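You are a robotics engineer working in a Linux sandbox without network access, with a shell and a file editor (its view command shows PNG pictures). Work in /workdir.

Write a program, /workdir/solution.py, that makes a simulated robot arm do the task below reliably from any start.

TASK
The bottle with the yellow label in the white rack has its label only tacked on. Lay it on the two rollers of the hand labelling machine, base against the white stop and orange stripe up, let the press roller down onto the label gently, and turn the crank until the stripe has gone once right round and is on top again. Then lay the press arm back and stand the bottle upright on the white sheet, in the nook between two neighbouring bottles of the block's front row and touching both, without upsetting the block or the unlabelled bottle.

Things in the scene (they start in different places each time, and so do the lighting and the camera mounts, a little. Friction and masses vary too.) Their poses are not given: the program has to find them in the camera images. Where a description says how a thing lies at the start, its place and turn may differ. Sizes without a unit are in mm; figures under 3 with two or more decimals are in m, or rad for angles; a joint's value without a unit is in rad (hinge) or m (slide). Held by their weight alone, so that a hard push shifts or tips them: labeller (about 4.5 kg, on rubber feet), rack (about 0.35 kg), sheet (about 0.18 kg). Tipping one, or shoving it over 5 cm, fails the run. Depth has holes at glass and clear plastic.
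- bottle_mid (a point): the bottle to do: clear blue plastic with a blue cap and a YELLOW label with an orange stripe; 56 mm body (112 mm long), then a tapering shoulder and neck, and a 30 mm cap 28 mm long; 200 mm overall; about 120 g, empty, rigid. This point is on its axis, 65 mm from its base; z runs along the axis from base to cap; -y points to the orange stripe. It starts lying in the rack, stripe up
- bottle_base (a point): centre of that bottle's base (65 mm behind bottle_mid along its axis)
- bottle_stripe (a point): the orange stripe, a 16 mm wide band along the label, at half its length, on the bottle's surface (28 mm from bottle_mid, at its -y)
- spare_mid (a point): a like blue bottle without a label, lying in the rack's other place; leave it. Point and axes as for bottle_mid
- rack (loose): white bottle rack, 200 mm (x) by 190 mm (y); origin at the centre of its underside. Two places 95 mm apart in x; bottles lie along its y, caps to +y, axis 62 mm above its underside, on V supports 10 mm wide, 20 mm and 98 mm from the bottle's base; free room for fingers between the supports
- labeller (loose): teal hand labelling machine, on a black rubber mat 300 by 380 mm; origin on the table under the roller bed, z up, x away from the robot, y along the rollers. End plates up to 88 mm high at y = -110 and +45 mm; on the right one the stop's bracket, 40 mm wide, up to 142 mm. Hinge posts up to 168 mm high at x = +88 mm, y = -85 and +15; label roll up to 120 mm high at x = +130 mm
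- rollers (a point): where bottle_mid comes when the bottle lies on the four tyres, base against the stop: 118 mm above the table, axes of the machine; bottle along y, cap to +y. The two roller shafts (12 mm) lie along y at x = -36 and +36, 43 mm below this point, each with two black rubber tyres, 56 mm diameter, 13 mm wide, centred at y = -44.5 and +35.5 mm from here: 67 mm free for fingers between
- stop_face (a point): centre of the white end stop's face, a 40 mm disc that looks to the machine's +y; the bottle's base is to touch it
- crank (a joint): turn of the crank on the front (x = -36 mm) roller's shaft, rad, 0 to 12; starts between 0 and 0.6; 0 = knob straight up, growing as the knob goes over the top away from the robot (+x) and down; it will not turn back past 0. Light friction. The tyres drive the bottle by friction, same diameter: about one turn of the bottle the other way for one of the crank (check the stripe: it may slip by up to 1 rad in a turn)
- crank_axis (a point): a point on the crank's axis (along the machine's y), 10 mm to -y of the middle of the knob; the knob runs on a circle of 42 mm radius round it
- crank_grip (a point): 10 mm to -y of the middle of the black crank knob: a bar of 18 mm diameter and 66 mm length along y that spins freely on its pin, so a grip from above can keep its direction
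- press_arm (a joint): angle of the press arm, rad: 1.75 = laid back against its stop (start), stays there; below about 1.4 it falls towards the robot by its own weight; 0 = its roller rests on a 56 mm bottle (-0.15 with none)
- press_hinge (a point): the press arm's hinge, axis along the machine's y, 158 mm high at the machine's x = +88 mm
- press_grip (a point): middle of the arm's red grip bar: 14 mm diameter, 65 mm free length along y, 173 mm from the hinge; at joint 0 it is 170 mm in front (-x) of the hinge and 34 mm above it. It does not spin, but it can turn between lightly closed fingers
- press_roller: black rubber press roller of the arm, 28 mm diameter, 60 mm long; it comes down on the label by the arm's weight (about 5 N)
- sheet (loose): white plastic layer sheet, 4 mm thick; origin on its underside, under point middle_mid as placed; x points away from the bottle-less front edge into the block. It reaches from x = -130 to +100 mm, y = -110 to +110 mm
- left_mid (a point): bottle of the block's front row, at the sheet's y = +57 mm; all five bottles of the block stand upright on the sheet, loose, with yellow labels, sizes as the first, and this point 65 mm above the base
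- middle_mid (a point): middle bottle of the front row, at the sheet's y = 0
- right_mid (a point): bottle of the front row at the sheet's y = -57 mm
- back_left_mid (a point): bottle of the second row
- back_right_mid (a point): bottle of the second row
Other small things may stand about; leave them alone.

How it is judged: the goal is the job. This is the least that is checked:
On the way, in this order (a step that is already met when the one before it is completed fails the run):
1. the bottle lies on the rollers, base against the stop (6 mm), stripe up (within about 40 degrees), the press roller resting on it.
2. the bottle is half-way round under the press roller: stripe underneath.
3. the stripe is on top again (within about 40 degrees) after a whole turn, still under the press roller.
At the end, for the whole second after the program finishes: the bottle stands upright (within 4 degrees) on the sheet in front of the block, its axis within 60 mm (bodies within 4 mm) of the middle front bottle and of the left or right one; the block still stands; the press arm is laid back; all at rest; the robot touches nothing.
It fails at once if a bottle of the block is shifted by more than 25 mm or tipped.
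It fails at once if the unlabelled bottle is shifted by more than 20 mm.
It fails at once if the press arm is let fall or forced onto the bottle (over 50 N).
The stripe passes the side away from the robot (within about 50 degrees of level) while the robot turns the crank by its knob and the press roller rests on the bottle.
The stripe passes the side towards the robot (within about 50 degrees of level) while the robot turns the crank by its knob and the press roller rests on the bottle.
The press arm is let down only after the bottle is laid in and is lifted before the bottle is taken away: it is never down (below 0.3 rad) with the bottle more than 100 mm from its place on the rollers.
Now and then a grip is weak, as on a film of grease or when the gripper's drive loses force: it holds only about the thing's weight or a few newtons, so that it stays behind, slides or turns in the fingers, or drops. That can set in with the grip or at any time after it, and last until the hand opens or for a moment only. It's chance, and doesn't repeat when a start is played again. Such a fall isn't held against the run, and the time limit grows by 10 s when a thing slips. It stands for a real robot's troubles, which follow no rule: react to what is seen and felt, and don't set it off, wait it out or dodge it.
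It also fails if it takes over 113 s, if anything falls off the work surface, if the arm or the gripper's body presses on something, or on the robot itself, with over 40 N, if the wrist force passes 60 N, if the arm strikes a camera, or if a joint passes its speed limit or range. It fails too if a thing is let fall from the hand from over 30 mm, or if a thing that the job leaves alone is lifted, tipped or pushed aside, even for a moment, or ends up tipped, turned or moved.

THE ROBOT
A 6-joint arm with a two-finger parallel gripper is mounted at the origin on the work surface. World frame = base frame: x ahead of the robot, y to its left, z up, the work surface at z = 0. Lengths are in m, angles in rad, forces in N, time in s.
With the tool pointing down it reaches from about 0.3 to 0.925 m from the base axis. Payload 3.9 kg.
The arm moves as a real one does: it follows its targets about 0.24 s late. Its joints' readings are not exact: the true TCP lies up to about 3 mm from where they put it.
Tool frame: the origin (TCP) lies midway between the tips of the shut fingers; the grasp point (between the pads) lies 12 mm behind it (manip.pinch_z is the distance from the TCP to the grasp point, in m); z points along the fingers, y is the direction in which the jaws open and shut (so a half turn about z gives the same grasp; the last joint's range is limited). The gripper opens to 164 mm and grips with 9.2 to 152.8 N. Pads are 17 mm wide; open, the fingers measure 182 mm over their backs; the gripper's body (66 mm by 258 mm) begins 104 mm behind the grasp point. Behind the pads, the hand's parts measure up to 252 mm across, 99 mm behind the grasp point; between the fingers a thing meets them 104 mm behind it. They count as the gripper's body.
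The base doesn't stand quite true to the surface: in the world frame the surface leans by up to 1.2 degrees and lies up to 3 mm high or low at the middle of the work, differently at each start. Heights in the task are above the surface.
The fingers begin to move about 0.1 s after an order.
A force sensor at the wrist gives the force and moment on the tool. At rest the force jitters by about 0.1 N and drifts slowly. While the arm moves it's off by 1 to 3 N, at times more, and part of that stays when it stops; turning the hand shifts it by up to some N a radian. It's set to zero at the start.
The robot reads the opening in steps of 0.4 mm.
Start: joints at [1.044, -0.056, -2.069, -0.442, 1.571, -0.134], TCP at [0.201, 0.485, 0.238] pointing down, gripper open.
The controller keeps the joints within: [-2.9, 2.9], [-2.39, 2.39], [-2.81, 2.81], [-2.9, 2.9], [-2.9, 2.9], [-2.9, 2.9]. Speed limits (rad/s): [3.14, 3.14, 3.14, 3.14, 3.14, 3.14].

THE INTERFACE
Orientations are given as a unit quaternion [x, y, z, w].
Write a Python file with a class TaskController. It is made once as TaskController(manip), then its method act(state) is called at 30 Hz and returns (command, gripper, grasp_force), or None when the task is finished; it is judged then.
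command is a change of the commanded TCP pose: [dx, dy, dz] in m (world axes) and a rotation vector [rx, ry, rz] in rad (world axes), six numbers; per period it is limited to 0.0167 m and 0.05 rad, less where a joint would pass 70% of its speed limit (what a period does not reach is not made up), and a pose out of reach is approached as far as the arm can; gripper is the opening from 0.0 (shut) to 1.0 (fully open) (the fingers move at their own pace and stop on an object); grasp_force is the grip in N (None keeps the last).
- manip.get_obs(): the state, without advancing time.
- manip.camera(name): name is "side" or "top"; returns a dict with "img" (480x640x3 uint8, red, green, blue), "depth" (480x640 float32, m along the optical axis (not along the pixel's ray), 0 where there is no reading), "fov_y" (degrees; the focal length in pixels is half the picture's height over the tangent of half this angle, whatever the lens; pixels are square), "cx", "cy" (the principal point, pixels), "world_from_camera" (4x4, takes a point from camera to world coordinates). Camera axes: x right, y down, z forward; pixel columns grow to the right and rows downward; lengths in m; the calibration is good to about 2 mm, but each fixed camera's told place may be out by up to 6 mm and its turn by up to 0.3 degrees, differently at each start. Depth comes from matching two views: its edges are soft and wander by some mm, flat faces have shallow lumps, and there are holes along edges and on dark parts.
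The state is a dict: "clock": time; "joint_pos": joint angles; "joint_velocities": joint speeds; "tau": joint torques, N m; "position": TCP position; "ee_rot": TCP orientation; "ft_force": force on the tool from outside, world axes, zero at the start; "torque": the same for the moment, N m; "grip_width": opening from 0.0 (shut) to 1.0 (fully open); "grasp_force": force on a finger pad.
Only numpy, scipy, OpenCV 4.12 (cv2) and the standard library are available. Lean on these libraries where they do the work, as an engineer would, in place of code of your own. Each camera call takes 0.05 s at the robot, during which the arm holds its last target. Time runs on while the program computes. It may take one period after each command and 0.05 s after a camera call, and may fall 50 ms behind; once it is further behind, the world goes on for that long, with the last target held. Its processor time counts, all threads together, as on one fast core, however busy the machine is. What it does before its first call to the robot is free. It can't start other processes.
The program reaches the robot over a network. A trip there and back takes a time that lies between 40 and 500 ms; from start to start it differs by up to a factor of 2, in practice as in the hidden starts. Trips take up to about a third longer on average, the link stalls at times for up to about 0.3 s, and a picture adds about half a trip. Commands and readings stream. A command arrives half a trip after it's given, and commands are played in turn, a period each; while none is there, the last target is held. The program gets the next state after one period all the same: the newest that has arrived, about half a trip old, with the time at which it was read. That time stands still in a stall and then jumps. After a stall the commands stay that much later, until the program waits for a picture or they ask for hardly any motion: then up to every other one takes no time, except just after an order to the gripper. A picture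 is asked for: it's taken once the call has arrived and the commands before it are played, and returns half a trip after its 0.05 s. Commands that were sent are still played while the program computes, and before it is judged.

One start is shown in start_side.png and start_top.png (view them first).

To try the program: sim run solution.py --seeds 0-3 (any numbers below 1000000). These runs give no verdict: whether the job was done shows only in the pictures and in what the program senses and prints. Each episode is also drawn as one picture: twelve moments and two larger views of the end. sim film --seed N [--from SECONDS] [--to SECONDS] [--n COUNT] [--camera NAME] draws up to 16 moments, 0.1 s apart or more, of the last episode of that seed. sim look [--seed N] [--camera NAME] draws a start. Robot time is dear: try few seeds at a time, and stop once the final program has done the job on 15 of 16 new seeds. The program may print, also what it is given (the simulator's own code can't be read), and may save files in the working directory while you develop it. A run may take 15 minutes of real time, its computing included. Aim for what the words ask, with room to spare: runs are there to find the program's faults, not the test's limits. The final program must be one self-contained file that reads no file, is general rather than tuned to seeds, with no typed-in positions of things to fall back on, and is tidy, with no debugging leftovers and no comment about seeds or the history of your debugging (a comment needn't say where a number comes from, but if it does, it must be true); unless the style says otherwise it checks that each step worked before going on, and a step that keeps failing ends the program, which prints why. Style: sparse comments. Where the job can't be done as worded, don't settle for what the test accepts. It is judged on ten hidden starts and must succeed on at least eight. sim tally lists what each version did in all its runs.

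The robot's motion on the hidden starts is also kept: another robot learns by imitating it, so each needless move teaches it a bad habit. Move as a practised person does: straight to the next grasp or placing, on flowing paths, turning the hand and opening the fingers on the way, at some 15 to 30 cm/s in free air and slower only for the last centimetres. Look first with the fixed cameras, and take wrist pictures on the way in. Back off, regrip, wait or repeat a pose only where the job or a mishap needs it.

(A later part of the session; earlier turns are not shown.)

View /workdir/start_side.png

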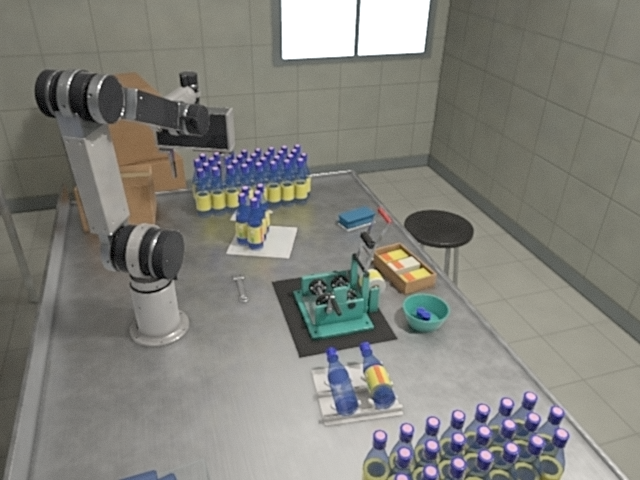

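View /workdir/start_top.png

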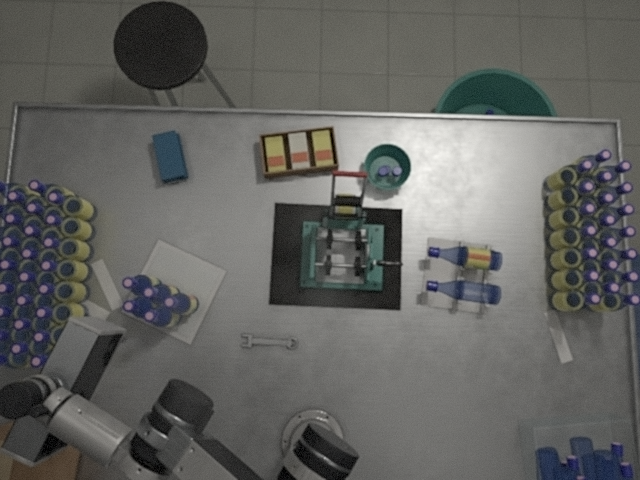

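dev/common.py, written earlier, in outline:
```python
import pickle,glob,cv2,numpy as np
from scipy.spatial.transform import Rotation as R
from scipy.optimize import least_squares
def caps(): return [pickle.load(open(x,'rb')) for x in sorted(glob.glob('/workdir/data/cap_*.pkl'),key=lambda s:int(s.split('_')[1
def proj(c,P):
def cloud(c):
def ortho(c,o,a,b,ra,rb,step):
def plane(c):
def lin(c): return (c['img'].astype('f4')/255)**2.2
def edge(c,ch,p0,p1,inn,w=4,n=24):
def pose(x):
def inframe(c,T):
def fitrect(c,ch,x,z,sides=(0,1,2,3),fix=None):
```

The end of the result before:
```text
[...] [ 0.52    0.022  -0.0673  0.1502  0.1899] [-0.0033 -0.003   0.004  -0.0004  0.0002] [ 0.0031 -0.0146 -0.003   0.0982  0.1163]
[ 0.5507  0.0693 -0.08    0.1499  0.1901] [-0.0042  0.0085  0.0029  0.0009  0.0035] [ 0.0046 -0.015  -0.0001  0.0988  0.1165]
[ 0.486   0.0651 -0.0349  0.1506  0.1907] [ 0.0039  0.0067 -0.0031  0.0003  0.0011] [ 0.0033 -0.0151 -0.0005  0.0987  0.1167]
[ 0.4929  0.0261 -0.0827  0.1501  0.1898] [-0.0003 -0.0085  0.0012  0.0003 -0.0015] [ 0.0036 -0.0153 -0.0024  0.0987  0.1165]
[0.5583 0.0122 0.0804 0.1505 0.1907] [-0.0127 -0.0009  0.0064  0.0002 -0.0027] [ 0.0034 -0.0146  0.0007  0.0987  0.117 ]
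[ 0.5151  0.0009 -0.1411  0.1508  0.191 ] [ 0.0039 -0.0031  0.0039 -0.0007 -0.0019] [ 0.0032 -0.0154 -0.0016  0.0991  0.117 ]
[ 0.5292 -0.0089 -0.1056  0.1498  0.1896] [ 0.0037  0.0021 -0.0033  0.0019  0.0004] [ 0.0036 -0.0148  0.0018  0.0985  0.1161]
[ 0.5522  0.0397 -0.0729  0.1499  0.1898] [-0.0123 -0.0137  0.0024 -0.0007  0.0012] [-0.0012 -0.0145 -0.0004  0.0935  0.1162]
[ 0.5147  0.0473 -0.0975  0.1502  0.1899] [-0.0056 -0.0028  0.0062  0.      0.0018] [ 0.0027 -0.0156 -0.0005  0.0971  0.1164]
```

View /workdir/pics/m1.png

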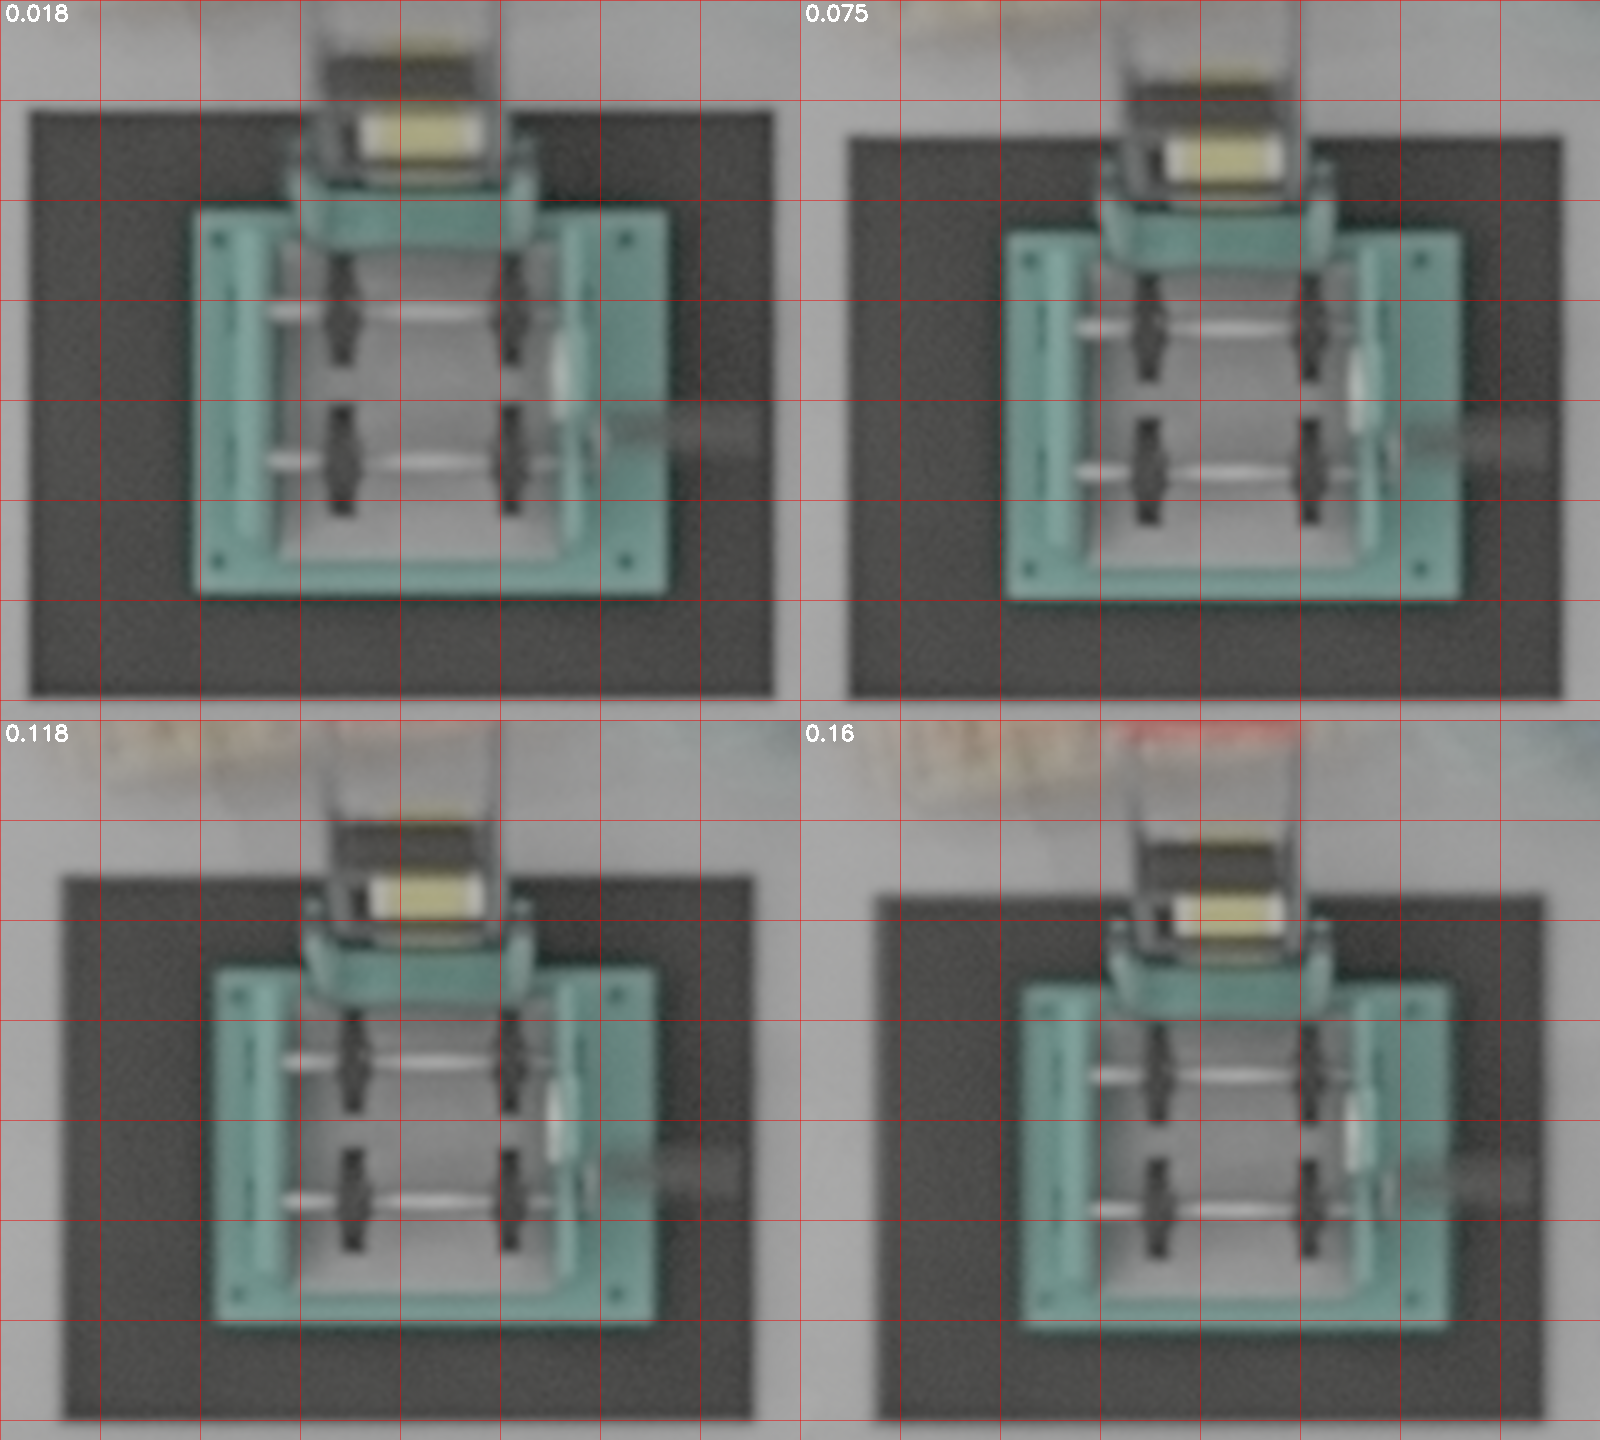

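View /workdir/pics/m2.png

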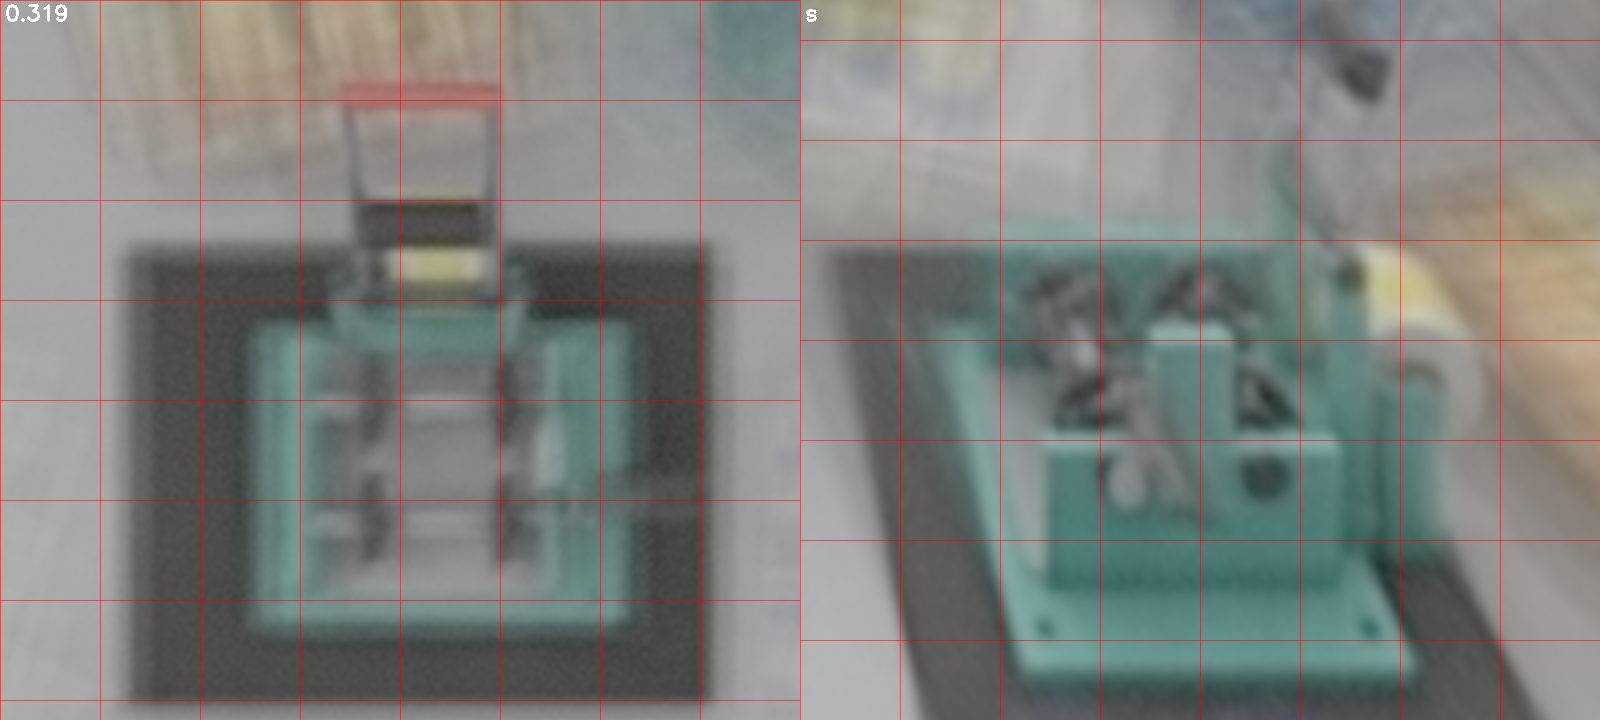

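```bash
cd /workdir; cat > dev/v7.py <<'E'
from common import *
D=caps();X=pickle.load(open('data/mat.pkl','rb'));acc=[];accs=[];blk=[];cols=[]
for d,(x,xs) in zip(D,X):
    c=plane(d['top0']);s=inframe(plane(d['side0']),pose(xs)@np.linalg.inv(pose(x)))
    im=ortho(c,np.array([0,0,.075]),np.array([0,1,0.]),np.array([1,0,0.]),(-.62,-.2),(.25,.7),.001).astype('f4')
    b,g,r=im.transpose(2,0,1);yl=((r+g)/2-b)>35;bl=(b-(r+g)/2)>25
    n,l,st,ce=cv2.connectedComponentsWithStats((yl|bl).astype('u1'));k=np.bincount(l[yl]).argmax();P=np.argwhere(l==k)*.001+[.25,-.62]
    m=P.mean(0);a=np.linalg.svd(P-m,full_matrices=False)[2][0];a*=np.sign(a[1]);lab=np.argwhere((l==k)&yl).mean(0)*.001+[.25,-.62]
    A=np.r_[a,0];B=np.array([a[1],-a[0],0]);o=np.r_[lab,.062]
    print(o,np.degrees(np.arctan2(a[1],a[0]))-90,np.hypot(*lab))
    acc.append(ortho(c,o+[0,0,.013],A,B,(-.1,.2),(-.08,.08),.0004));accs.append(ortho(s,o,A,B,(-.1,.2),(-.08,.08),.0004))
    t=acc[-1];cols.append([t[200,250],t[160,250],t[200,140],t[200,420],t[200,570]])
    blk.append(np.vstack([ortho(c,np.array([0,0,.204]),np.array([0,-1,0.]),np.array([-1,0,0.]),(-.6,-.28),(-.6,-.3),.001),cv2.resize(d['side0']['img'][175:265,215:311,::-1],(320,300),interpolation=cv2.INTER_CUBIC)]))
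print(np.array(cols).reshape(14,-1))
o=[]
for v in(acc,accs):
    im=(255*(np.mean(v,0)/255)**.8).astype('u1')
    for i in range(0,750,50): im[:,i:i+1]=im[:,i:i+1]//2+[0,0,120]
    for i in range(0,400,50): im[i:i+1]=im[i:i+1]//2+[0,0,120]
    o.append(im)
cv2.imwrite('pics/b.png',np.vstack([np.hstack(o),np.hstack([acc[0],acc[8]]),np.hstack([accs[0],accs[8]])]))
cv2.imwrite('pics/blk.png',np.vstack([np.hstack(blk[:6]),np.hstack(blk[6:12])]))
log,pics=pickle.load(open('data/explore.pkl','rb'))
P=np.array([l[0]['position'] for l in log]);C=np.array([l[1] for l in log]);T=np.array([l[0]['clock'] for l in log])
from scipy.signal import lfilter
i=np.arange(25,230);tt=np.arange(len(C))/30
def f(x):
    t=np.arange(0,10,.002);y=np.stack([np.interp(t-x[0],tt,C[:,k]) for k in range(3)],1);y0=y[0].copy();y=y-y0
    for tau in x[1:]: a=np.exp(-.002/abs(tau));y=lfilter([1-a],[1,-a],y,axis=0)
    ts=T[i]-T[25]+tt[25]
    return (np.stack([np.interp(ts,t,y[:,k]) for k in range(3)],1)+y0-P[i]).ravel()
r=least_squares(f,[.2,.05,.03]);print(r.x,r.fun.std())
E
python3 dev/v7.py
```

View /workdir/pics/b.png

View /workdir/pics/blk.png

```text
[ 0.5436 -0.3224  0.062 ] 4.809620983226637 0.6319836935788197
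[ 0.4594 -0.4479  0.062 ] 13.873736436640044 0.6416652161971445
[ 0.5101 -0.3732  0.062 ] -3.703643520455131 0.6320881686941691
[ 0.4509 -0.4448  0.062 ] -19.148224982662754 0.6333331485394694
[ 0.3772 -0.2843  0.062 ] -11.963998272349698 0.47235954234837346
[ 0.4625 -0.3354  0.062 ] -15.10119643764287 0.5713320158625605
[ 0.5058 -0.4399  0.062 ] -14.290426829388409 0.6703520354691462
[ 0.483  -0.2995  0.062 ] 19.663727422465158 0.5683155686647464
[ 0.583  -0.3909  0.062 ] 3.0358438106359387 0.7018921048926078
[ 0.5982 -0.3563  0.062 ] 9.52458565075949 0.6963067964432741
[ 0.4124 -0.3911  0.062 ] 9.85367746399325 0.5683301172354368
[ 0.5209 -0.4078  0.062 ] 22.812585235242693 0.6615549313579346
[ 0.4331 -0.2988  0.062 ] -6.0720618327136435 0.5262081066625265
[ 0.565  -0.3413  0.062 ] 11.034685978445253 0.6601092601200524
[[ 95 136 174 111 172 176 100  64  52 120 102  92 138 146 144]
 [ 69  98 143  98 151 155  98  61  52 117  94  84 101  49  47]
 [ 64  92 137  87 134 140  83  51  41 114  95  86 115  55  53]
 [ 75 108 142  86 138 142  80  49  40 107  89  81 152 149 151]
 [106 139 185 137 198 204 116  83  72 163 138 127 128  83  82]
 [ 75 111 147  93 148 152  88  57  47 128 109 101 149 138 139]
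 [ 65  95 139  85 133 138  85  51  40 124 100  92 123  62  61]
 [ 87 120 162 121 178 184 103  74  67 145 126 119 161 149 150]
 [102 138 170 110 167 171  83  56  48  92  76  68 142 151 153]
 [ 73 108 147  96 151 155  87  53  43 117  96  87 135 121 122]
 [ 86 117 165 120 180 186  88  56  46 134 115 104 136  88  87]
 [ 76 108 159 113 172 178 102  63  52 136 113 103 129  69  66]
 [ 65  87 124  82 124 128  81  58  51  95  79  71  81  44  43]
 [ 75 104 146  93 145 149  92  60  49  96  73  63 101  51  49]]
[0.3307 0.113  0.0012] 0.0015152373540562774
```

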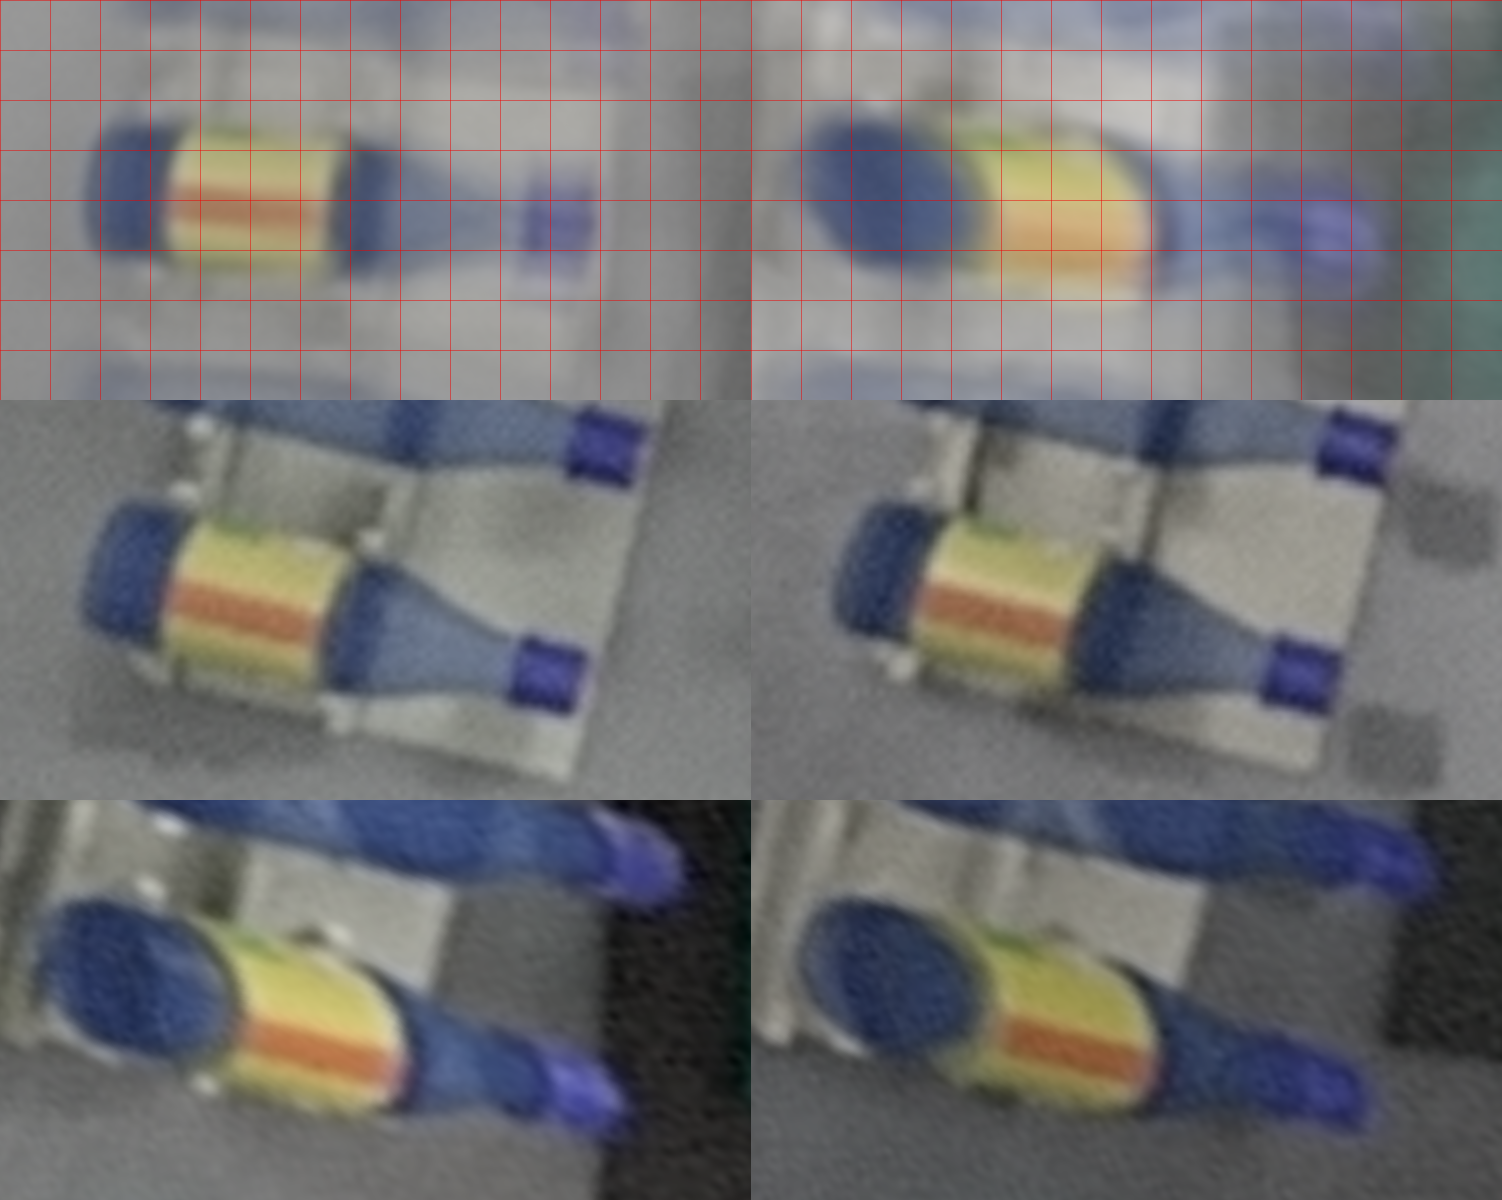

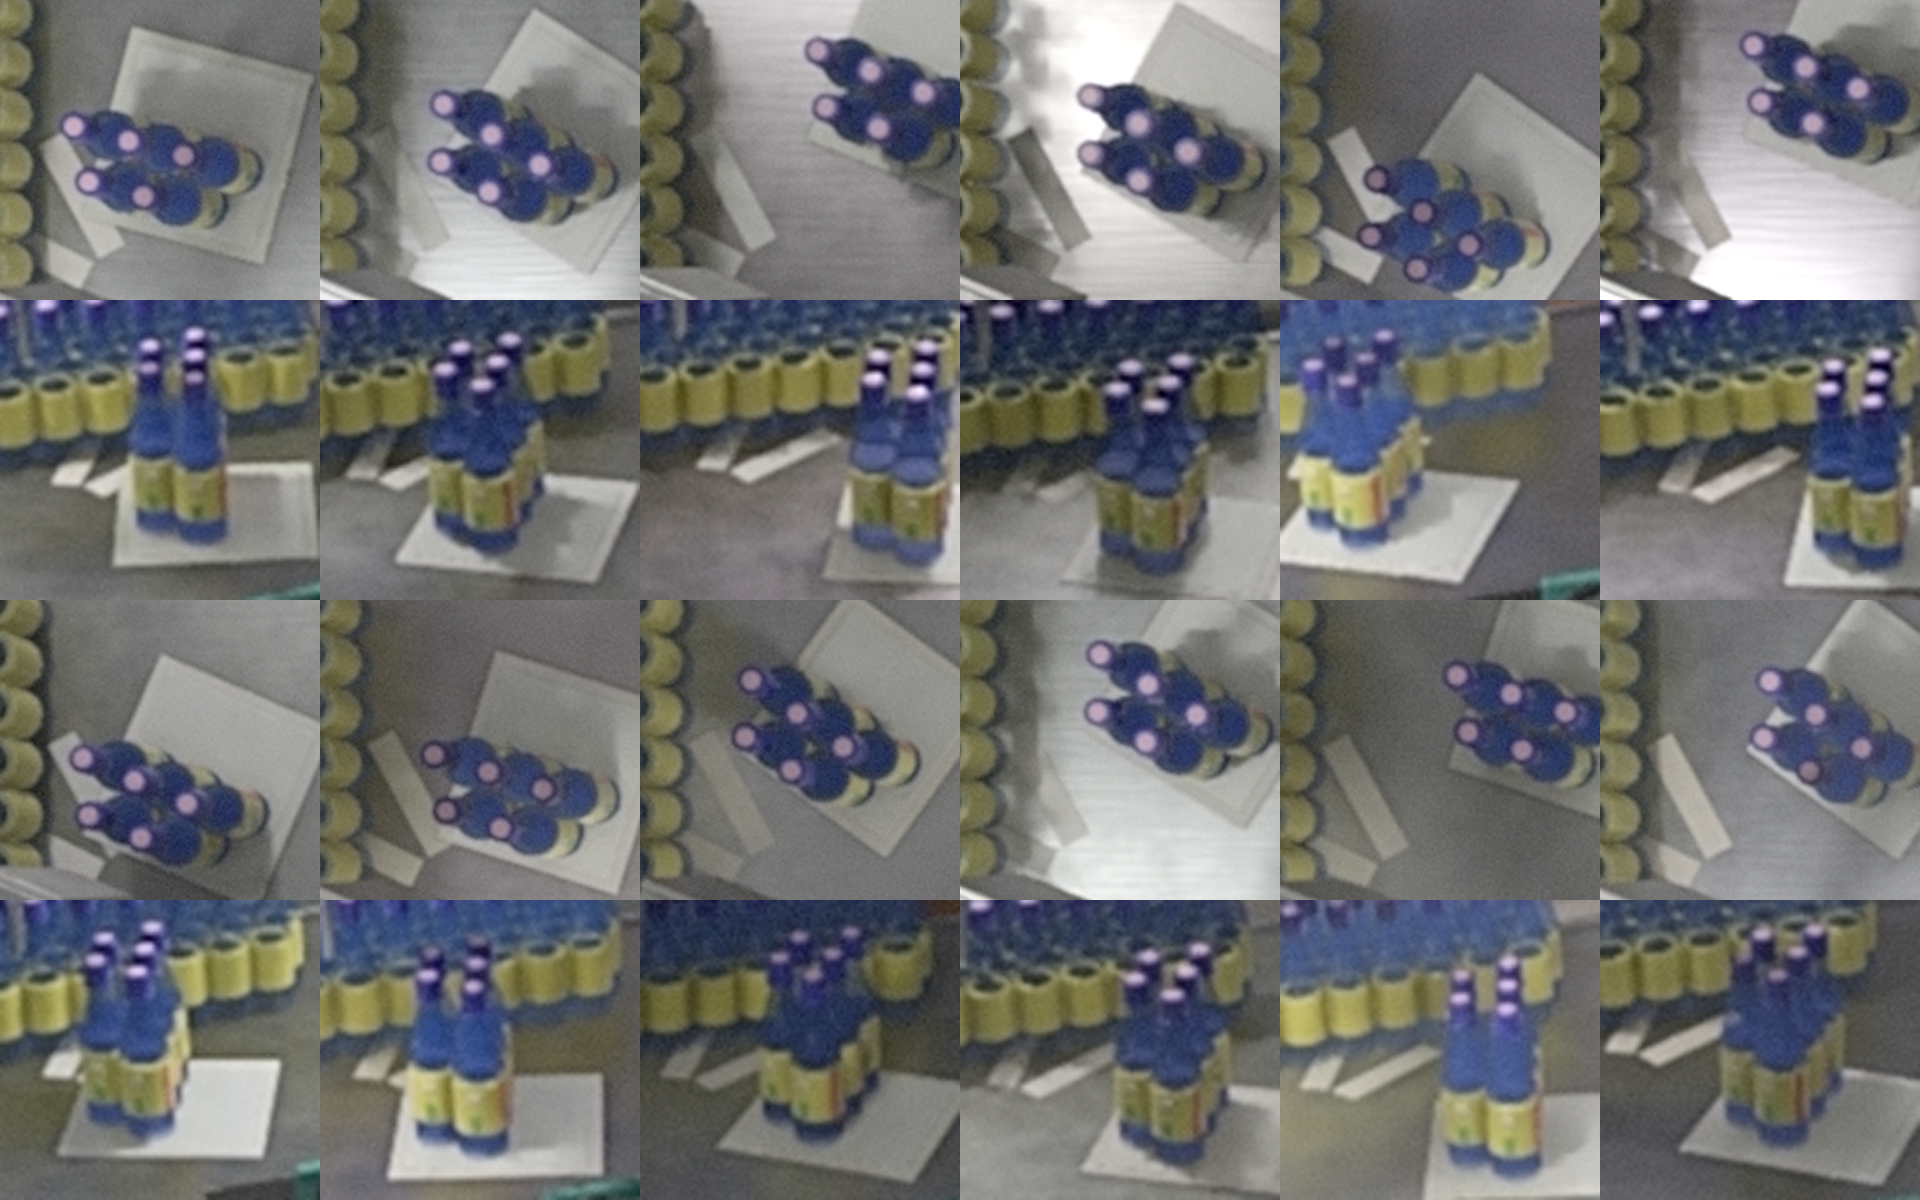

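```bash
cd /workdir; cat > dev/p1.py <<'E'
"""Press a bottle's label on in the hand labelling machine and add the bottle to the block.

Plans are made in the table frame (z = 0 on the surface, x and y close to the world's), for
the grasp point. The cameras are tied to that frame by the scene, the arm by sightings of its hand.
"""
from collections import namedtuple
from functools import cached_property

import cv2
import numpy as np
from scipy.ndimage import gaussian_filter1d, maximum_filter
from scipy.optimize import least_squares
from scipy.spatial.transform import Rotation

RATE = 30
X, Y, Z = np.eye(3)

# Bottle; lengths along its axis count from bottle_mid.
RADIUS, CAP_RADIUS, DISC_RADIUS = 0.028, 0.015, 0.0105
BASE, TOP, LABEL = -0.065, 0.135, 0.031
RACK_HEIGHT, SHEET, PITCH = 0.062, 0.004, 0.057
CAP_HEIGHT = SHEET + TOP - BASE

# Machine, in its own frame.
MAT_CENTRE, MAT_HALF, MAT_TOP = np.array([0, -0.025, 0]), np.array([0.15, 0.19, 0]), 0.003
ROLLERS = np.array([0, -0.035, 0.118])
HINGE, PRESS_RADIUS, PRESS_RISE, PRESS_BACK = np.array([0.088, -0.035, 0.158]), 0.1734, 0.1974, 1.75
CRANK, CRANK_RADIUS = np.array([-0.036, -0.174, 0.075]), 0.042

# Arm, fitted to its own readings, and the black panel on either side of the hand.
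SHOULDER, UPPER, FORE, LINK, TOOL, OFFSET = 0.2736, 0.423, 0.3556, 0.2226, 0.3052, 0.0704
JOINT_RANGE = np.array([2.9, 2.39, 2.81, 2.9, 2.9, 2.9])
STROKE = 0.164
PANEL_CENTRE, PANEL_HALF = np.array([0.033, 0, -0.1805]), np.array([0, 0.120, 0.059])


class Failure(Exception):
    pass


def unit(v):
    return v / np.linalg.norm(v, axis=-1, keepdims=True)


def turn(vector):
    return cv2.Rodrigues(np.asarray(vector, float))[0]


def frame(position=(0, 0, 0), rotation=np.eye(3)):
    pose = np.eye(4)
    pose[:3, :3], pose[:3, 3] = rotation, position
    return pose


def apply(pose, points):
    return np.asarray(points) @ pose[:3, :3].T + pose[:3, 3]


def shifted(pose, offset):
    return frame(pose[:3, 3] + offset, pose[:3, :3])


def heading(yaw, pitch=0.0):
    return np.array([np.cos(yaw) * np.cos(pitch), np.sin(yaw) * np.cos(pitch), np.sin(pitch)])


def wrap(angle):
    return (angle + np.pi) % (2 * np.pi) - np.pi


inv, norm = np.linalg.inv, np.linalg.norm


# ---------------------------------------------------------------- kinematics

FLANGE = np.array([[0, -1, 0], [0, 0, -1], [1, 0, 0.0]])


def forward(q):
    """The TCP's pose in the world."""
    pitches = np.array([q[1], q[1] - q[2], q[1] - q[2] + q[3]])
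    lengths = np.array([UPPER, FORE, LINK])
    wrist = [lengths @ np.sin(pitches), OFFSET, SHOULDER + lengths @ np.cos(pitches)]
    swing = turn(Z * q[0])
    rotation = swing @ turn(Y * pitches[2]) @ turn(Z * q[4]) @ turn(-Y * q[5]) @ FLANGE
    return frame(swing @ wrist + TOOL * rotation[:, 2], rotation)


def inverse(tcp):
    """Joint angles for a TCP pose, elbow up."""
    wrist = tcp[:3, 3] - TOOL * tcp[:3, 2]
    q1 = np.arctan2(wrist[1], wrist[0]) - np.arcsin(min(1, OFFSET / norm(wrist[:2])))
    wrist, rotation = turn(-Z * q1) @ wrist, turn(-Z * q1) @ tcp[:3, :3]
    pitch, q5 = np.arctan2(-rotation[2, 2], rotation[0, 2]), np.arccos(-rotation[1, 2])
    out, up = wrist[0] - LINK * np.sin(pitch), wrist[2] - LINK * np.cos(pitch) - SHOULDER
    bend = np.arccos(np.clip((out**2 + up**2 - UPPER**2 - FORE**2) / (2 * UPPER * FORE), -1, 1))
    q2 = np.arctan2(out, up) - np.arctan2(FORE * np.sin(bend), UPPER + FORE * np.cos(bend))
    rest = turn(-Z * q5) @ turn(-Y * pitch) @ rotation @ FLANGE.T
    return np.array([q1, q2, -bend, wrap(pitch - q2 - bend), q5, np.arctan2(rest[2, 0], rest[0, 0])])


# -------------------------------------------------------------------- vision

class View:
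    """One picture, with its camera's pose in the table frame."""

    def __init__(self, shot, like=None):
        self.image, self.depth = shot["img"], shot["depth"]
        self.told = np.array(shot["world_from_camera"])
        self.focal = len(self.depth) / 2 / np.tan(np.radians(shot["fov_y"]) / 2)
        self.centre = np.array([shot["cx"], shot["cy"]])
        if like:
            self.pose, self.scale, self.white = like.pose, like.scale, like.white
        else:
            self.pose, self.scale = self.told, 1.0
            self.level()

    def level(self):
        """Refer the pose, and the white balance, to the bare table."""
        v, u = np.mgrid[4:self.depth.shape[0]:8, 4:self.depth.shape[1]:8].reshape(2, -1)
        points, grey = self.lift(u, v), self.image[v, u].mean(1)
        near = (abs(points - [0.4, 0, 0]) < [0.45, 0.7, 0.035]).all(1) & (grey > 55)
        design, flat = np.c_[points[:, :2], np.ones(len(u))], near
        for tolerance in (0.012, 0.008, 0.007, 0.007):
            slope = np.linalg.lstsq(design[flat], points[flat, 2], rcond=None)[0]
            flat = near & (abs(design @ slope - points[:, 2]) < tolerance)
        self.table = apply(inv(self.pose), points[flat])
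        self.pose = inv(frame(Z * slope[2], turn([slope[1], -slope[0], 0]))) @ self.pose
        colours = self.image[v, u][flat & (grey < 230)]
        self.white = np.median(colours / colours.mean(1, keepdims=True), 0).astype("f4")

    @property
    def eye(self):
        return self.pose[:3, 3]

    def project(self, points):
        local = (points - self.eye) @ self.pose[:3, :3]
        return local[..., :2] / local[..., 2:] * self.focal + self.centre

    def ray(self, uv):
        return np.concatenate([(uv - self.centre) / self.focal, np.ones_like(uv[..., :1])], -1) @ self.pose[:3, :3].T

    def lift(self, u, v):
        """The points that pixels show; the camera's own place where there is no depth."""
        return self.eye + self.ray(np.stack([u, v], -1) * 1.0) * self.depth[v, u, None] * self.scale

    def at(self, channel, points):
        return sample(channel, self.project(points))

    def hidden(self, points, margin):
        """Whether something nearer to the camera covers each point."""
        depth = sample(self.depth, self.project(points), cv2.INTER_NEAREST) * self.scale
        return (depth > 0) & (depth < (points - self.eye) @ self.pose[:3, 2] - margin)

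    @cached_property
    def rgb(self):
        return cv2.split(self.image.astype("f4") / self.white)

    @cached_property
    def grey(self):
        return sum(self.rgb) / 3

    @cached_property
    def dark(self):
        return -255 * (self.grey / 255) ** 2

    @cached_property
    def warm(self):
        return (self.rgb[0] + self.rgb[1]) / 2 - self.rgb[2]

    @cached_property
    def blue(self):
        return self.share(-self.warm) - np.maximum(0, -self.redness - 0.25)

    @cached_property
    def yellow(self):
        return self.share(self.warm)

    @cached_property
    def redness(self):
        return self.share(self.rgb[0] - self.rgb[1])

    def share(self, tint):
        return cv2.GaussianBlur(tint / (self.grey + 12), (3, 3), 0.6)


def sample(channel, uv, method=cv2.INTER_LINEAR):
    grid = uv.astype("f4").reshape(-1, uv.shape[-2] if uv.ndim > 1 else 1, 2)
    return cv2.remap(channel, grid, None, method, borderMode=cv2.BORDER_REPLICATE).reshape(uv.shape[:-1])


def level_grid(low, high, height, step):
    x, y = np.meshgrid(np.arange(low[0], high[0], step), np.arange(low[1], high[1], step), indexing="ij")
    return np.dstack([x, y, np.full_like(x, height)])


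class Edges:
    """Where a channel rises most towards `inward`, within `reach` pixels of predicted points."""

    def __init__(self, view, channel, points, tangent, inward, reach, contrast):
        start = view.project(points)
        normal = unit(view.project(points + 0.002 * tangent) - start) @ [[0, 1], [-1, 0]]
        normal *= np.sign(((view.project(points + 0.002 * inward) - start) * normal).sum(1))[:, None]
        steps = np.arange(-reach - 1, reach + 1.01, 0.125)
        profile = sample(channel, start[:, None] + steps[:, None] * normal[:, None], cv2.INTER_CUBIC)
        rise = profile[:, 16:] - profile[:, :-16]
        self.view, self.normal, self.offset = view, normal, steps[8:-8][rise.argmax(1)]
        self.uv = start + self.offset[:, None] * normal
        self.good = (rise.max(1) > contrast) & (abs(self.offset) < reach) & ~view.hidden(points, 0.05)

    def miss(self, points):
        return ((self.view.project(points) - self.uv) * self.normal).sum(1)[self.good]


def robust_fit(residuals, start, scale=0.001):
    """Residuals are in units of their own scatter."""
    return least_squares(residuals, start, loss="soft_l1", x_scale=scale, ftol=1e-4, max_nfev=20).x


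def rectangle(centre, half, a, b, count):
    """Points on a rectangle's four sides, with their tangents and inward directions."""
    along = np.linspace(-0.88, 0.88, count)[:, None]
    sides = [(s * u, v) for u, v in ((a, b), (b, a)) for s in (1, -1)]
    points = np.vstack([centre + (out + along * run) * half for out, run in sides])
    outward, tangent = np.repeat(np.array(sides), count, 0).transpose(1, 0, 2)
    return points, tangent, -outward


def find_machine(top):
    """Rough x, y and yaw of the machine, by its black mat."""
    step = 0.004
    grid = level_grid((0, -0.6), (0.95, 0.6), 0, step)
    shade, best = np.log(top.at(top.grey, grid) + 10), (-np.inf, None)
    cells = level_grid((-0.28, -0.28), (0.281, 0.281), 0, step)
    for yaw in np.radians(np.arange(-36, 37, 2)):
        beyond = (abs(cells @ turn(Z * yaw) - MAT_CENTRE) - MAT_HALF)[..., :2].max(2)
        outer, inner = (beyond > 0) & (beyond < 0.016), (beyond <= 0) & (beyond > -0.016)
        score = cv2.filter2D(shade, -1, (outer / outer.sum() - inner / inner.sum()).astype("f4"))
        if score.max() > best[0]:
            best = score.max(), np.r_[grid.reshape(-1, 3)[score.argmax(), :2], yaw]
    if best[0] < 0.3:
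        raise Failure("the labelling machine is not in sight")
    return best[1]


def on_table(place):
    return frame([place[0], place[1], 0], turn(Z * place[2]))


def mat_edges(view, place, reach):
    points, tangent, inward = rectangle(MAT_CENTRE, MAT_HALF, X, Y, 20)
    pose = on_table(place)
    points[:, 2] = MAT_TOP * (((apply(inv(pose), view.eye) - points) * inward).sum(1) > 0)
    edges = Edges(view, view.dark, apply(pose, points), tangent @ pose[:3, :3].T, inward @ pose[:3, :3].T, reach, 6)
    return lambda place: edges.miss(apply(on_table(place), points)) / 0.35


def bottle_edges(view, mid, axis, reach):
    """The misfit of a bottle's outline and of its label's rims, as a function of its pose."""
    side = unit(np.cross(axis, view.eye - mid))
    face, found = np.cross(side, axis), []

    def look(channel, along, across, tangent, inward):
        edges = Edges(view, channel, mid + along[:, None] * axis + across, tangent, inward, reach, 12)
        found.append((edges, along[:, None], across))

    for out in (side, -side):
        look(view.warm, np.linspace(-0.025, 0.025, 6), RADIUS * out, axis, -out)
        look(-view.warm, np.array([-0.058, -0.05, -0.042, 0.042]), RADIUS * out, axis, -out)
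        look(-view.warm, np.linspace(0.112, 0.13, 5), CAP_RADIUS * out, axis, -out)
    angle = np.linspace(-0.8, 0.8, 9)[:, None]
    ring, tangent = face * np.cos(angle) + side * np.sin(angle), side * np.cos(angle) - face * np.sin(angle)
    for end in (1, -1):
        look(view.warm, np.full(9, end * LABEL), RADIUS * ring, tangent, -end * axis)
    return lambda mid, axis: np.concatenate([e.miss(mid + s * axis + r) for e, s, r in found]) / 0.35


Bottle = namedtuple("Bottle", "mid axis")


def likeness(view, mid, axes):
    """How much the picture looks like the bottle along each of the axes; 1 at best."""
    side = unit(np.cross(axes, view.eye - mid))[:, None]

    def mean(channel, full, spots):
        along, across = np.array(spots).T[:, :, None] / 1000
        return np.clip(view.at(channel, mid + along * axes[:, None] + across * side) / full, 0, 1).mean(1)

    label = mean(view.yellow, 0.2, [(s, t) for s in (-20, 0, 20) for t in (-16, 0, 16)])
    body = mean(view.blue, 0.15, [(s, t) for s in (-50, 45, 65) for t in (-12, 0, 12)])
    neck = mean(view.blue, 0.15, [(85, 0), (100, 0), (115, -6), (115, 6), (127, 0)])
    clear = mean(view.blue, 0.15, [(-88, -12), (-88, 12), (158, 0), (115, -30), (115, 30)])
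    return (label + body + neck) / 3 - clear / 3


def find_lying_bottle(top):
    """Rough pose of the labelled bottle, wherever it lies; None if it does not show."""
    count, blobs, stats, _ = cv2.connectedComponentsWithStats((top.yellow > 0.2).astype("u1"))
    axes = np.array([heading(yaw, pitch) for yaw in np.radians(np.arange(0, 360, 4)) for pitch in (0,)])
    best = 0.7, None
    for blob in np.flatnonzero((stats[:, 4] > 120) & (stats[:, 4] < 1200)):
        v, u = np.nonzero((blobs == blob) & (top.depth > 0))
        if len(u) < 40:
            continue
        surface = np.median(top.lift(u, v), 0)
        mid = surface - 0.8 * RADIUS * unit(top.eye - surface)
        score = likeness(top, mid, axes) - top.hidden(mid + 0.121 * axes, 0.06)
        if score.max() > best[0] and norm(mid[:2]) < 0.92:
            best = score.max(), Bottle(mid, axes[score.argmax()])
    return best[1]


def disc_edges(view, centre, reach):
    """The misfit of the pink disc on an upright cap, as a function of its centre."""
    ring = np.array([heading(a) for a in np.linspace(0, 2 * np.pi, 16, endpoint=False)])
    edges = Edges(view, view.rgb[0], centre + DISC_RADIUS * ring, np.cross(Z, ring), -ring, reach, 15)
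    return lambda centre: edges.miss(centre + DISC_RADIUS * ring) / 0.35


def find_caps(view, low, high, height=CAP_HEIGHT):
    """Centres of the pink discs of upright bottles, taken to be at the given height."""
    step = 0.0015
    grid = level_grid(low, high, height, step)
    radius = np.hypot(*np.mgrid[-10:11, -10:11]) * step
    disc, ring = radius < 0.009, (radius > 0.0115) & (radius < 0.015)

    def mean(channel, mask):
        return cv2.filter2D(channel, -1, (mask / mask.sum()).astype("f4"))

    red = np.log(view.at(view.rgb[0], grid) + 15)
    score = mean(red, disc) - mean(red, ring)
    coloured = (mean(view.at(view.redness, grid), disc) > 0.05) & (mean(view.at(view.blue, grid), ring) > 0.15)
    caps = grid[(score == maximum_filter(score, 15)) & (score > 0.2) & coloured]
    return caps


def refine_cap(view, cap):
    miss = disc_edges(view, cap, 1.5)
    return cap + np.r_[robust_fit(lambda d: np.r_[miss(cap + np.r_[d, 0]), d / 0.005], np.zeros(2)), 0]


def find_block(top):
    """The caps of the front row, in order, and the level direction out of the block's front."""
    caps = find_caps(top, (0.15, -0.75), (0.85, 0.75))
    for middle in caps:
        others = caps[(norm(caps - middle, axis=1) < 2.2 * PITCH) & (caps != middle).any(1)]
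        if len(others) not in (3, 4) or (norm(others - middle, axis=1) > 1.2 * PITCH).any():
            continue
        gaps = norm(others[:, None] - others, axis=2)
        ends = list(np.unravel_index(gaps.argmax(), gaps.shape))
        if gaps.max() > 1.9 * PITCH:
            front = unit(np.cross(others[ends[0]] - others[ends[1]], Z))
            front *= np.sign(front @ (middle - np.delete(others, ends, 0).mean(0)))
            row = sorted([middle, *others[ends]], key=lambda cap: np.cross(Z, front) @ cap)
            return np.array([refine_cap(top, cap) for cap in row]), front
    return None, None


def survey(views):
    """Adjust both cameras to the table and to what both see; returns the machine and the bottle."""
    top, side = views
    place, bottle, (row, _) = find_machine(top), find_lying_bottle(top), find_block(top)
    if bottle is None:
        raise Failure("the labelled bottle is not in sight")
    row = np.zeros((0, 3)) if row is None else row
    mid = bottle.mid + (top.eye - bottle.mid) * (RACK_HEIGHT - bottle.mid[2]) / (top.eye - bottle.mid)[2]
    start = np.r_[np.zeros(14), place, mid[:2], np.arctan2(bottle.axis[1], bottle.axis[0]), row[:, :2].ravel()]
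    spread = np.r_[np.tile([0.004] * 3 + [0.003] * 4, 2), np.full(len(start) - 14, 0.1)]
    levelled, tables = [v.pose for v in views], [v.table[::len(v.table) // 80] for v in views]
    tables = [flatten(v.table, t) for v, t in zip(views, tables)]

    def unpack(x):
        for view, pose, change in zip(views, levelled, x[:14].reshape(2, 7)):
            view.pose, view.scale = frame(pose[:3, 3] + change[:3], turn(change[3:6]) @ pose[:3, :3]), 1 + change[6]
        caps = np.c_[x[20:].reshape(-1, 2), row[:, 2]]
        return x[14:17], Bottle(np.r_[x[17:19], RACK_HEIGHT], heading(x[19])), caps

    x = start
    for reach, matched in ((7, [top]), (3, views), (2, views)):
        place, bottle, caps = unpack(x)
        mats = [mat_edges(v, place, reach) for v in views]
        outlines = [bottle_edges(v, *bottle, min(reach, 4)) for v in matched]
        discs = [(i, disc_edges(v, cap, 1.5)) for v in matched for i, cap in enumerate(caps)]

        def residuals(x):
            place, bottle, caps = unpack(x)
            return np.concatenate([(x - start) / spread] + [m(place) for m in mats] + [o(*bottle) for o in outlines]
                                  + [d(caps[i]) for i, d in discs]
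                                  + [apply(v.pose, t * v.scale)[:, 2] / 0.002 for v, t in zip(views, tables)])

        x = robust_fit(residuals, x)
    place, bottle, _ = unpack(x)
    return place, bottle


def flatten(cloud, points):
    """The points, dropped onto the cloud's plane."""
    centre = cloud.mean(0)
    normal = np.linalg.svd(cloud - centre, full_matrices=False)[2][2]
    return points - np.outer((points - centre) @ normal, normal)


def sight_panel(view, hand):
    """For each side of the hand's black panel that shows: a point on it, its pixel and the normal."""
    eye = apply(inv(hand), view.eye)
    centre = PANEL_CENTRE * [np.sign(eye[0]), 1, 1]
    if abs(unit(eye - centre)[0]) < 0.3:
        return []
    local, tangent, inward = rectangle(centre, PANEL_HALF, Y, Z, 24)
    points, rotation = apply(hand, local), hand[:3, :3].T
    shade = np.log(view.grey + 10)
    shifts = np.mgrid[-6:6.1:0.5, -6:6.1:0.5].reshape(2, -1).T[:, None]
    inside, outside = (sample(shade, view.project(points + s * inward @ rotation) + shifts) for s in (0.004, -0.004))
    best = np.clip(outside - inside, -0.5, 0.5).mean(1).argmax()
    points = points + (view.ray(view.project(points) + shifts[best]) - view.ray(view.project(points))) \
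        * ((points - view.eye) @ view.pose[:3, 2])[:, None]
    edges = Edges(view, view.dark, points, tangent @ rotation, inward @ rotation, 2, 5)
    edges.good &= (outside - inside)[best] > 0.25
    found = []
    for side in np.arange(len(local)).reshape(4, -1):
        side = side[edges.good[side]]
        if len(side) >= 7:
            side = side[abs(edges.offset[side] - np.median(edges.offset[side])) < 0.5]
        if len(side) >= 7:
            found.append((local[side].mean(0), edges.uv[side].mean(0), unit(edges.normal[side].mean(0))))
    return found


class Arm:
    """The arm's place on the table and its joints' offsets, fitted to sightings of the hand."""

    def __init__(self, views, pinch):
        self.views, self.pinch, self.sightings = views, frame(-Z * pinch), []
        self.x = np.zeros(12)
        self.fit()

    def hand(self, q):
        return self.base @ forward(q + self.x[6:]) @ self.pinch

    def joints(self, hand):
        return inverse(inv(self.base) @ hand @ inv(self.pinch)) - self.x[6:]

    def sight(self, views, q):
        seen = [(view, side) for view in views for side in sight_panel(view, self.hand(q))]
        if seen:
            self.sightings.append((q, seen))
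            self.fit()

    def fit(self):
        def residuals(x):
            self.x, self.base = x, frame(x[:3], turn(x[3:6]))
            out = [x[6:] / 0.0018, [apply(self.base, [0.5, 0, 0])[2] / 0.003]]
            for view in self.views:
                pose = self.base @ view.told
                out += [(pose - view.pose)[:3, 3] / 0.004, cv2.Rodrigues(pose[:3, :3] @ view.pose[:3, :3].T)[0][:, 0] / 0.0025]
            for q, seen in self.sightings:
                hand = self.hand(q)
                out.append([(view.project(apply(hand, point)) - uv) @ normal / 0.25 for view, (point, uv, normal) in seen])
            return np.concatenate(out)

        self.residuals = residuals(robust_fit(residuals, self.x))
E
cat > dev/t1.py <<'E'
from common import *
import time,p1
from p1 import *
mt=[]
for d in caps():
    t=time.process_time()
    V=[View(d['top0']),View(d['side0'])]
    pl,b=survey(V);t1=time.process_time()-t
    row,front=find_block(V[0])
    A=Arm(V,.0115);q=d['st']['joint_pos'];h0=A.hand(q);A.sight(V,q)
    print(pl,b.mid[:2],np.degrees(np.arctan2(b.axis[1],b.axis[0])).round(1),'row',row[1,:2],norm(np.diff(row,axis=0),axis=1),np.degrees(np.arctan2(front[1],front[0])).round(0),'sc',np.round([V[0].scale-1,V[1].scale-1],4),'t',round(t1,2),round(time.process_time()-t,2))
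    V2=[View(d['top1']),View(d['side1'])];pl2,b2=survey(V2)
    print('    rep',(pl2-pl)*1e3,(b2.mid-b.mid)[:2]*1e3,'hand',(A.hand(q)-h0)[:3,3]*1e3,'res',A.residuals[19:].round(1), 'cam',A.residuals[7:19].round(1))
    g=apply(on_table(pl),level_grid((-.14,.1),(.14,.155),0,.004)).reshape(-1,3)
    for v in V:
        uv=v.project(g).round().astype(int);P=v.lift(*uv.T);mt.append(np.median(P[P[:,2]<.02,2]))
print(np.reshape(mt,(-1,2)).T*1e3)
log,pics=pickle.load(open('data/explore.pkl','rb'))
st=log[300][0];print(forward(st['joint_pos'])[:3,3]-st['position'],inverse(forward(st['joint_pos']))-st['joint_pos'])
V=[View(pics[0]['top']),View(pics[0]['side'])];survey(V);A=Arm(V,.0115)
for p in pics:
    q=p['st']['joint_pos'];h0=A.hand(q);W=[View(p['top'],V[0]),View(p['side'],V[1])];A.sight(W,q);print((A.hand(q)-h0)[:3,3]*1e3)
print(A.x,A.residuals[:19])
for q,seen in A.sightings:
    print([('T' if v.eye[2]>1.2 else 'S',(p*1000).round().tolist(),round(float((v.project(apply(A.hand(q),p))-uv)@n),2)) for v,(p,uv,n) in seen])
E
python3 dev/t1.py
```

```text
[0.4944 0.0936 0.0528] [ 0.5477 -0.3276] 80.7 row [0.4607 0.4676] [0.0568 0.0567] -15.0 sc [0.003  0.0002] t 1.19 1.69
    rep [0.4514 1.2402 0.5813] [0.7068 1.4255] hand [-4.563   0.3553  1.0077] res [-0.9  0.2  0.3  0.8 -0.4  0.1] cam [-0.7  0.8 -0.6  1.2  0.4  0.7 -0.5 -0.8  0.3 -0.4  0.3 -0.1]
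[ 0.5099  0.0084 -0.1461] [ 0.4607 -0.4448] 100.7 row [0.4637 0.4246] [0.0568 0.0559] -32.0 sc [-0.0034  0.0037] t 1.23 1.69
    rep [0.1228 1.0221 1.435 ] [0.1748 0.7443] hand [-0.8762 -5.4039  0.5565] res [-0.2  0.4  3.   3.7  0.2 -0.8 -0.1] cam [-0.1  0.1  1.6 -0.8 -0.3 -1.7  0.1 -2.3  0.3  0.3  0.7  0.9]
[0.5595 0.0197 0.0258] [ 0.5132 -0.3649] 86.4 row [0.5335 0.3759] [0.0574 0.0535] -22.0 sc [0.0001 0.0019] t 1.08 1.52
    rep [-0.6855 -0.5184 -0.6065] [-0.4454 -0.4426] hand [0.9571 3.3204 1.0386] res [1.9 0.4 2.  5.9 0.1 2.3 0.1] cam [-0.1 -0.1  0.4 -1.3  0.5  0.1  1.1  1.7 -2.2 -0.  -0.  -0.1]
Traceback (most recent call last):
  File "/workdir/dev/t1.py", line 11, in <module>
    print(pl,b.mid[:2],np.degrees(np.arctan2(b.axis[1],b.axis[0])).round(1),'row',row[1,:2],norm(np.diff(row,axis=0),axis=1),np.degrees(np.arctan2(front[1],front[0])).round(0),'sc',np.round([V[0].scale-1,V[1].scale-1],4),'t',round(t1,2),round(time.process_time()-t,2))
                                                                                  ~~~^^^^^^
TypeError: 'NoneType' object is not subscriptable
```

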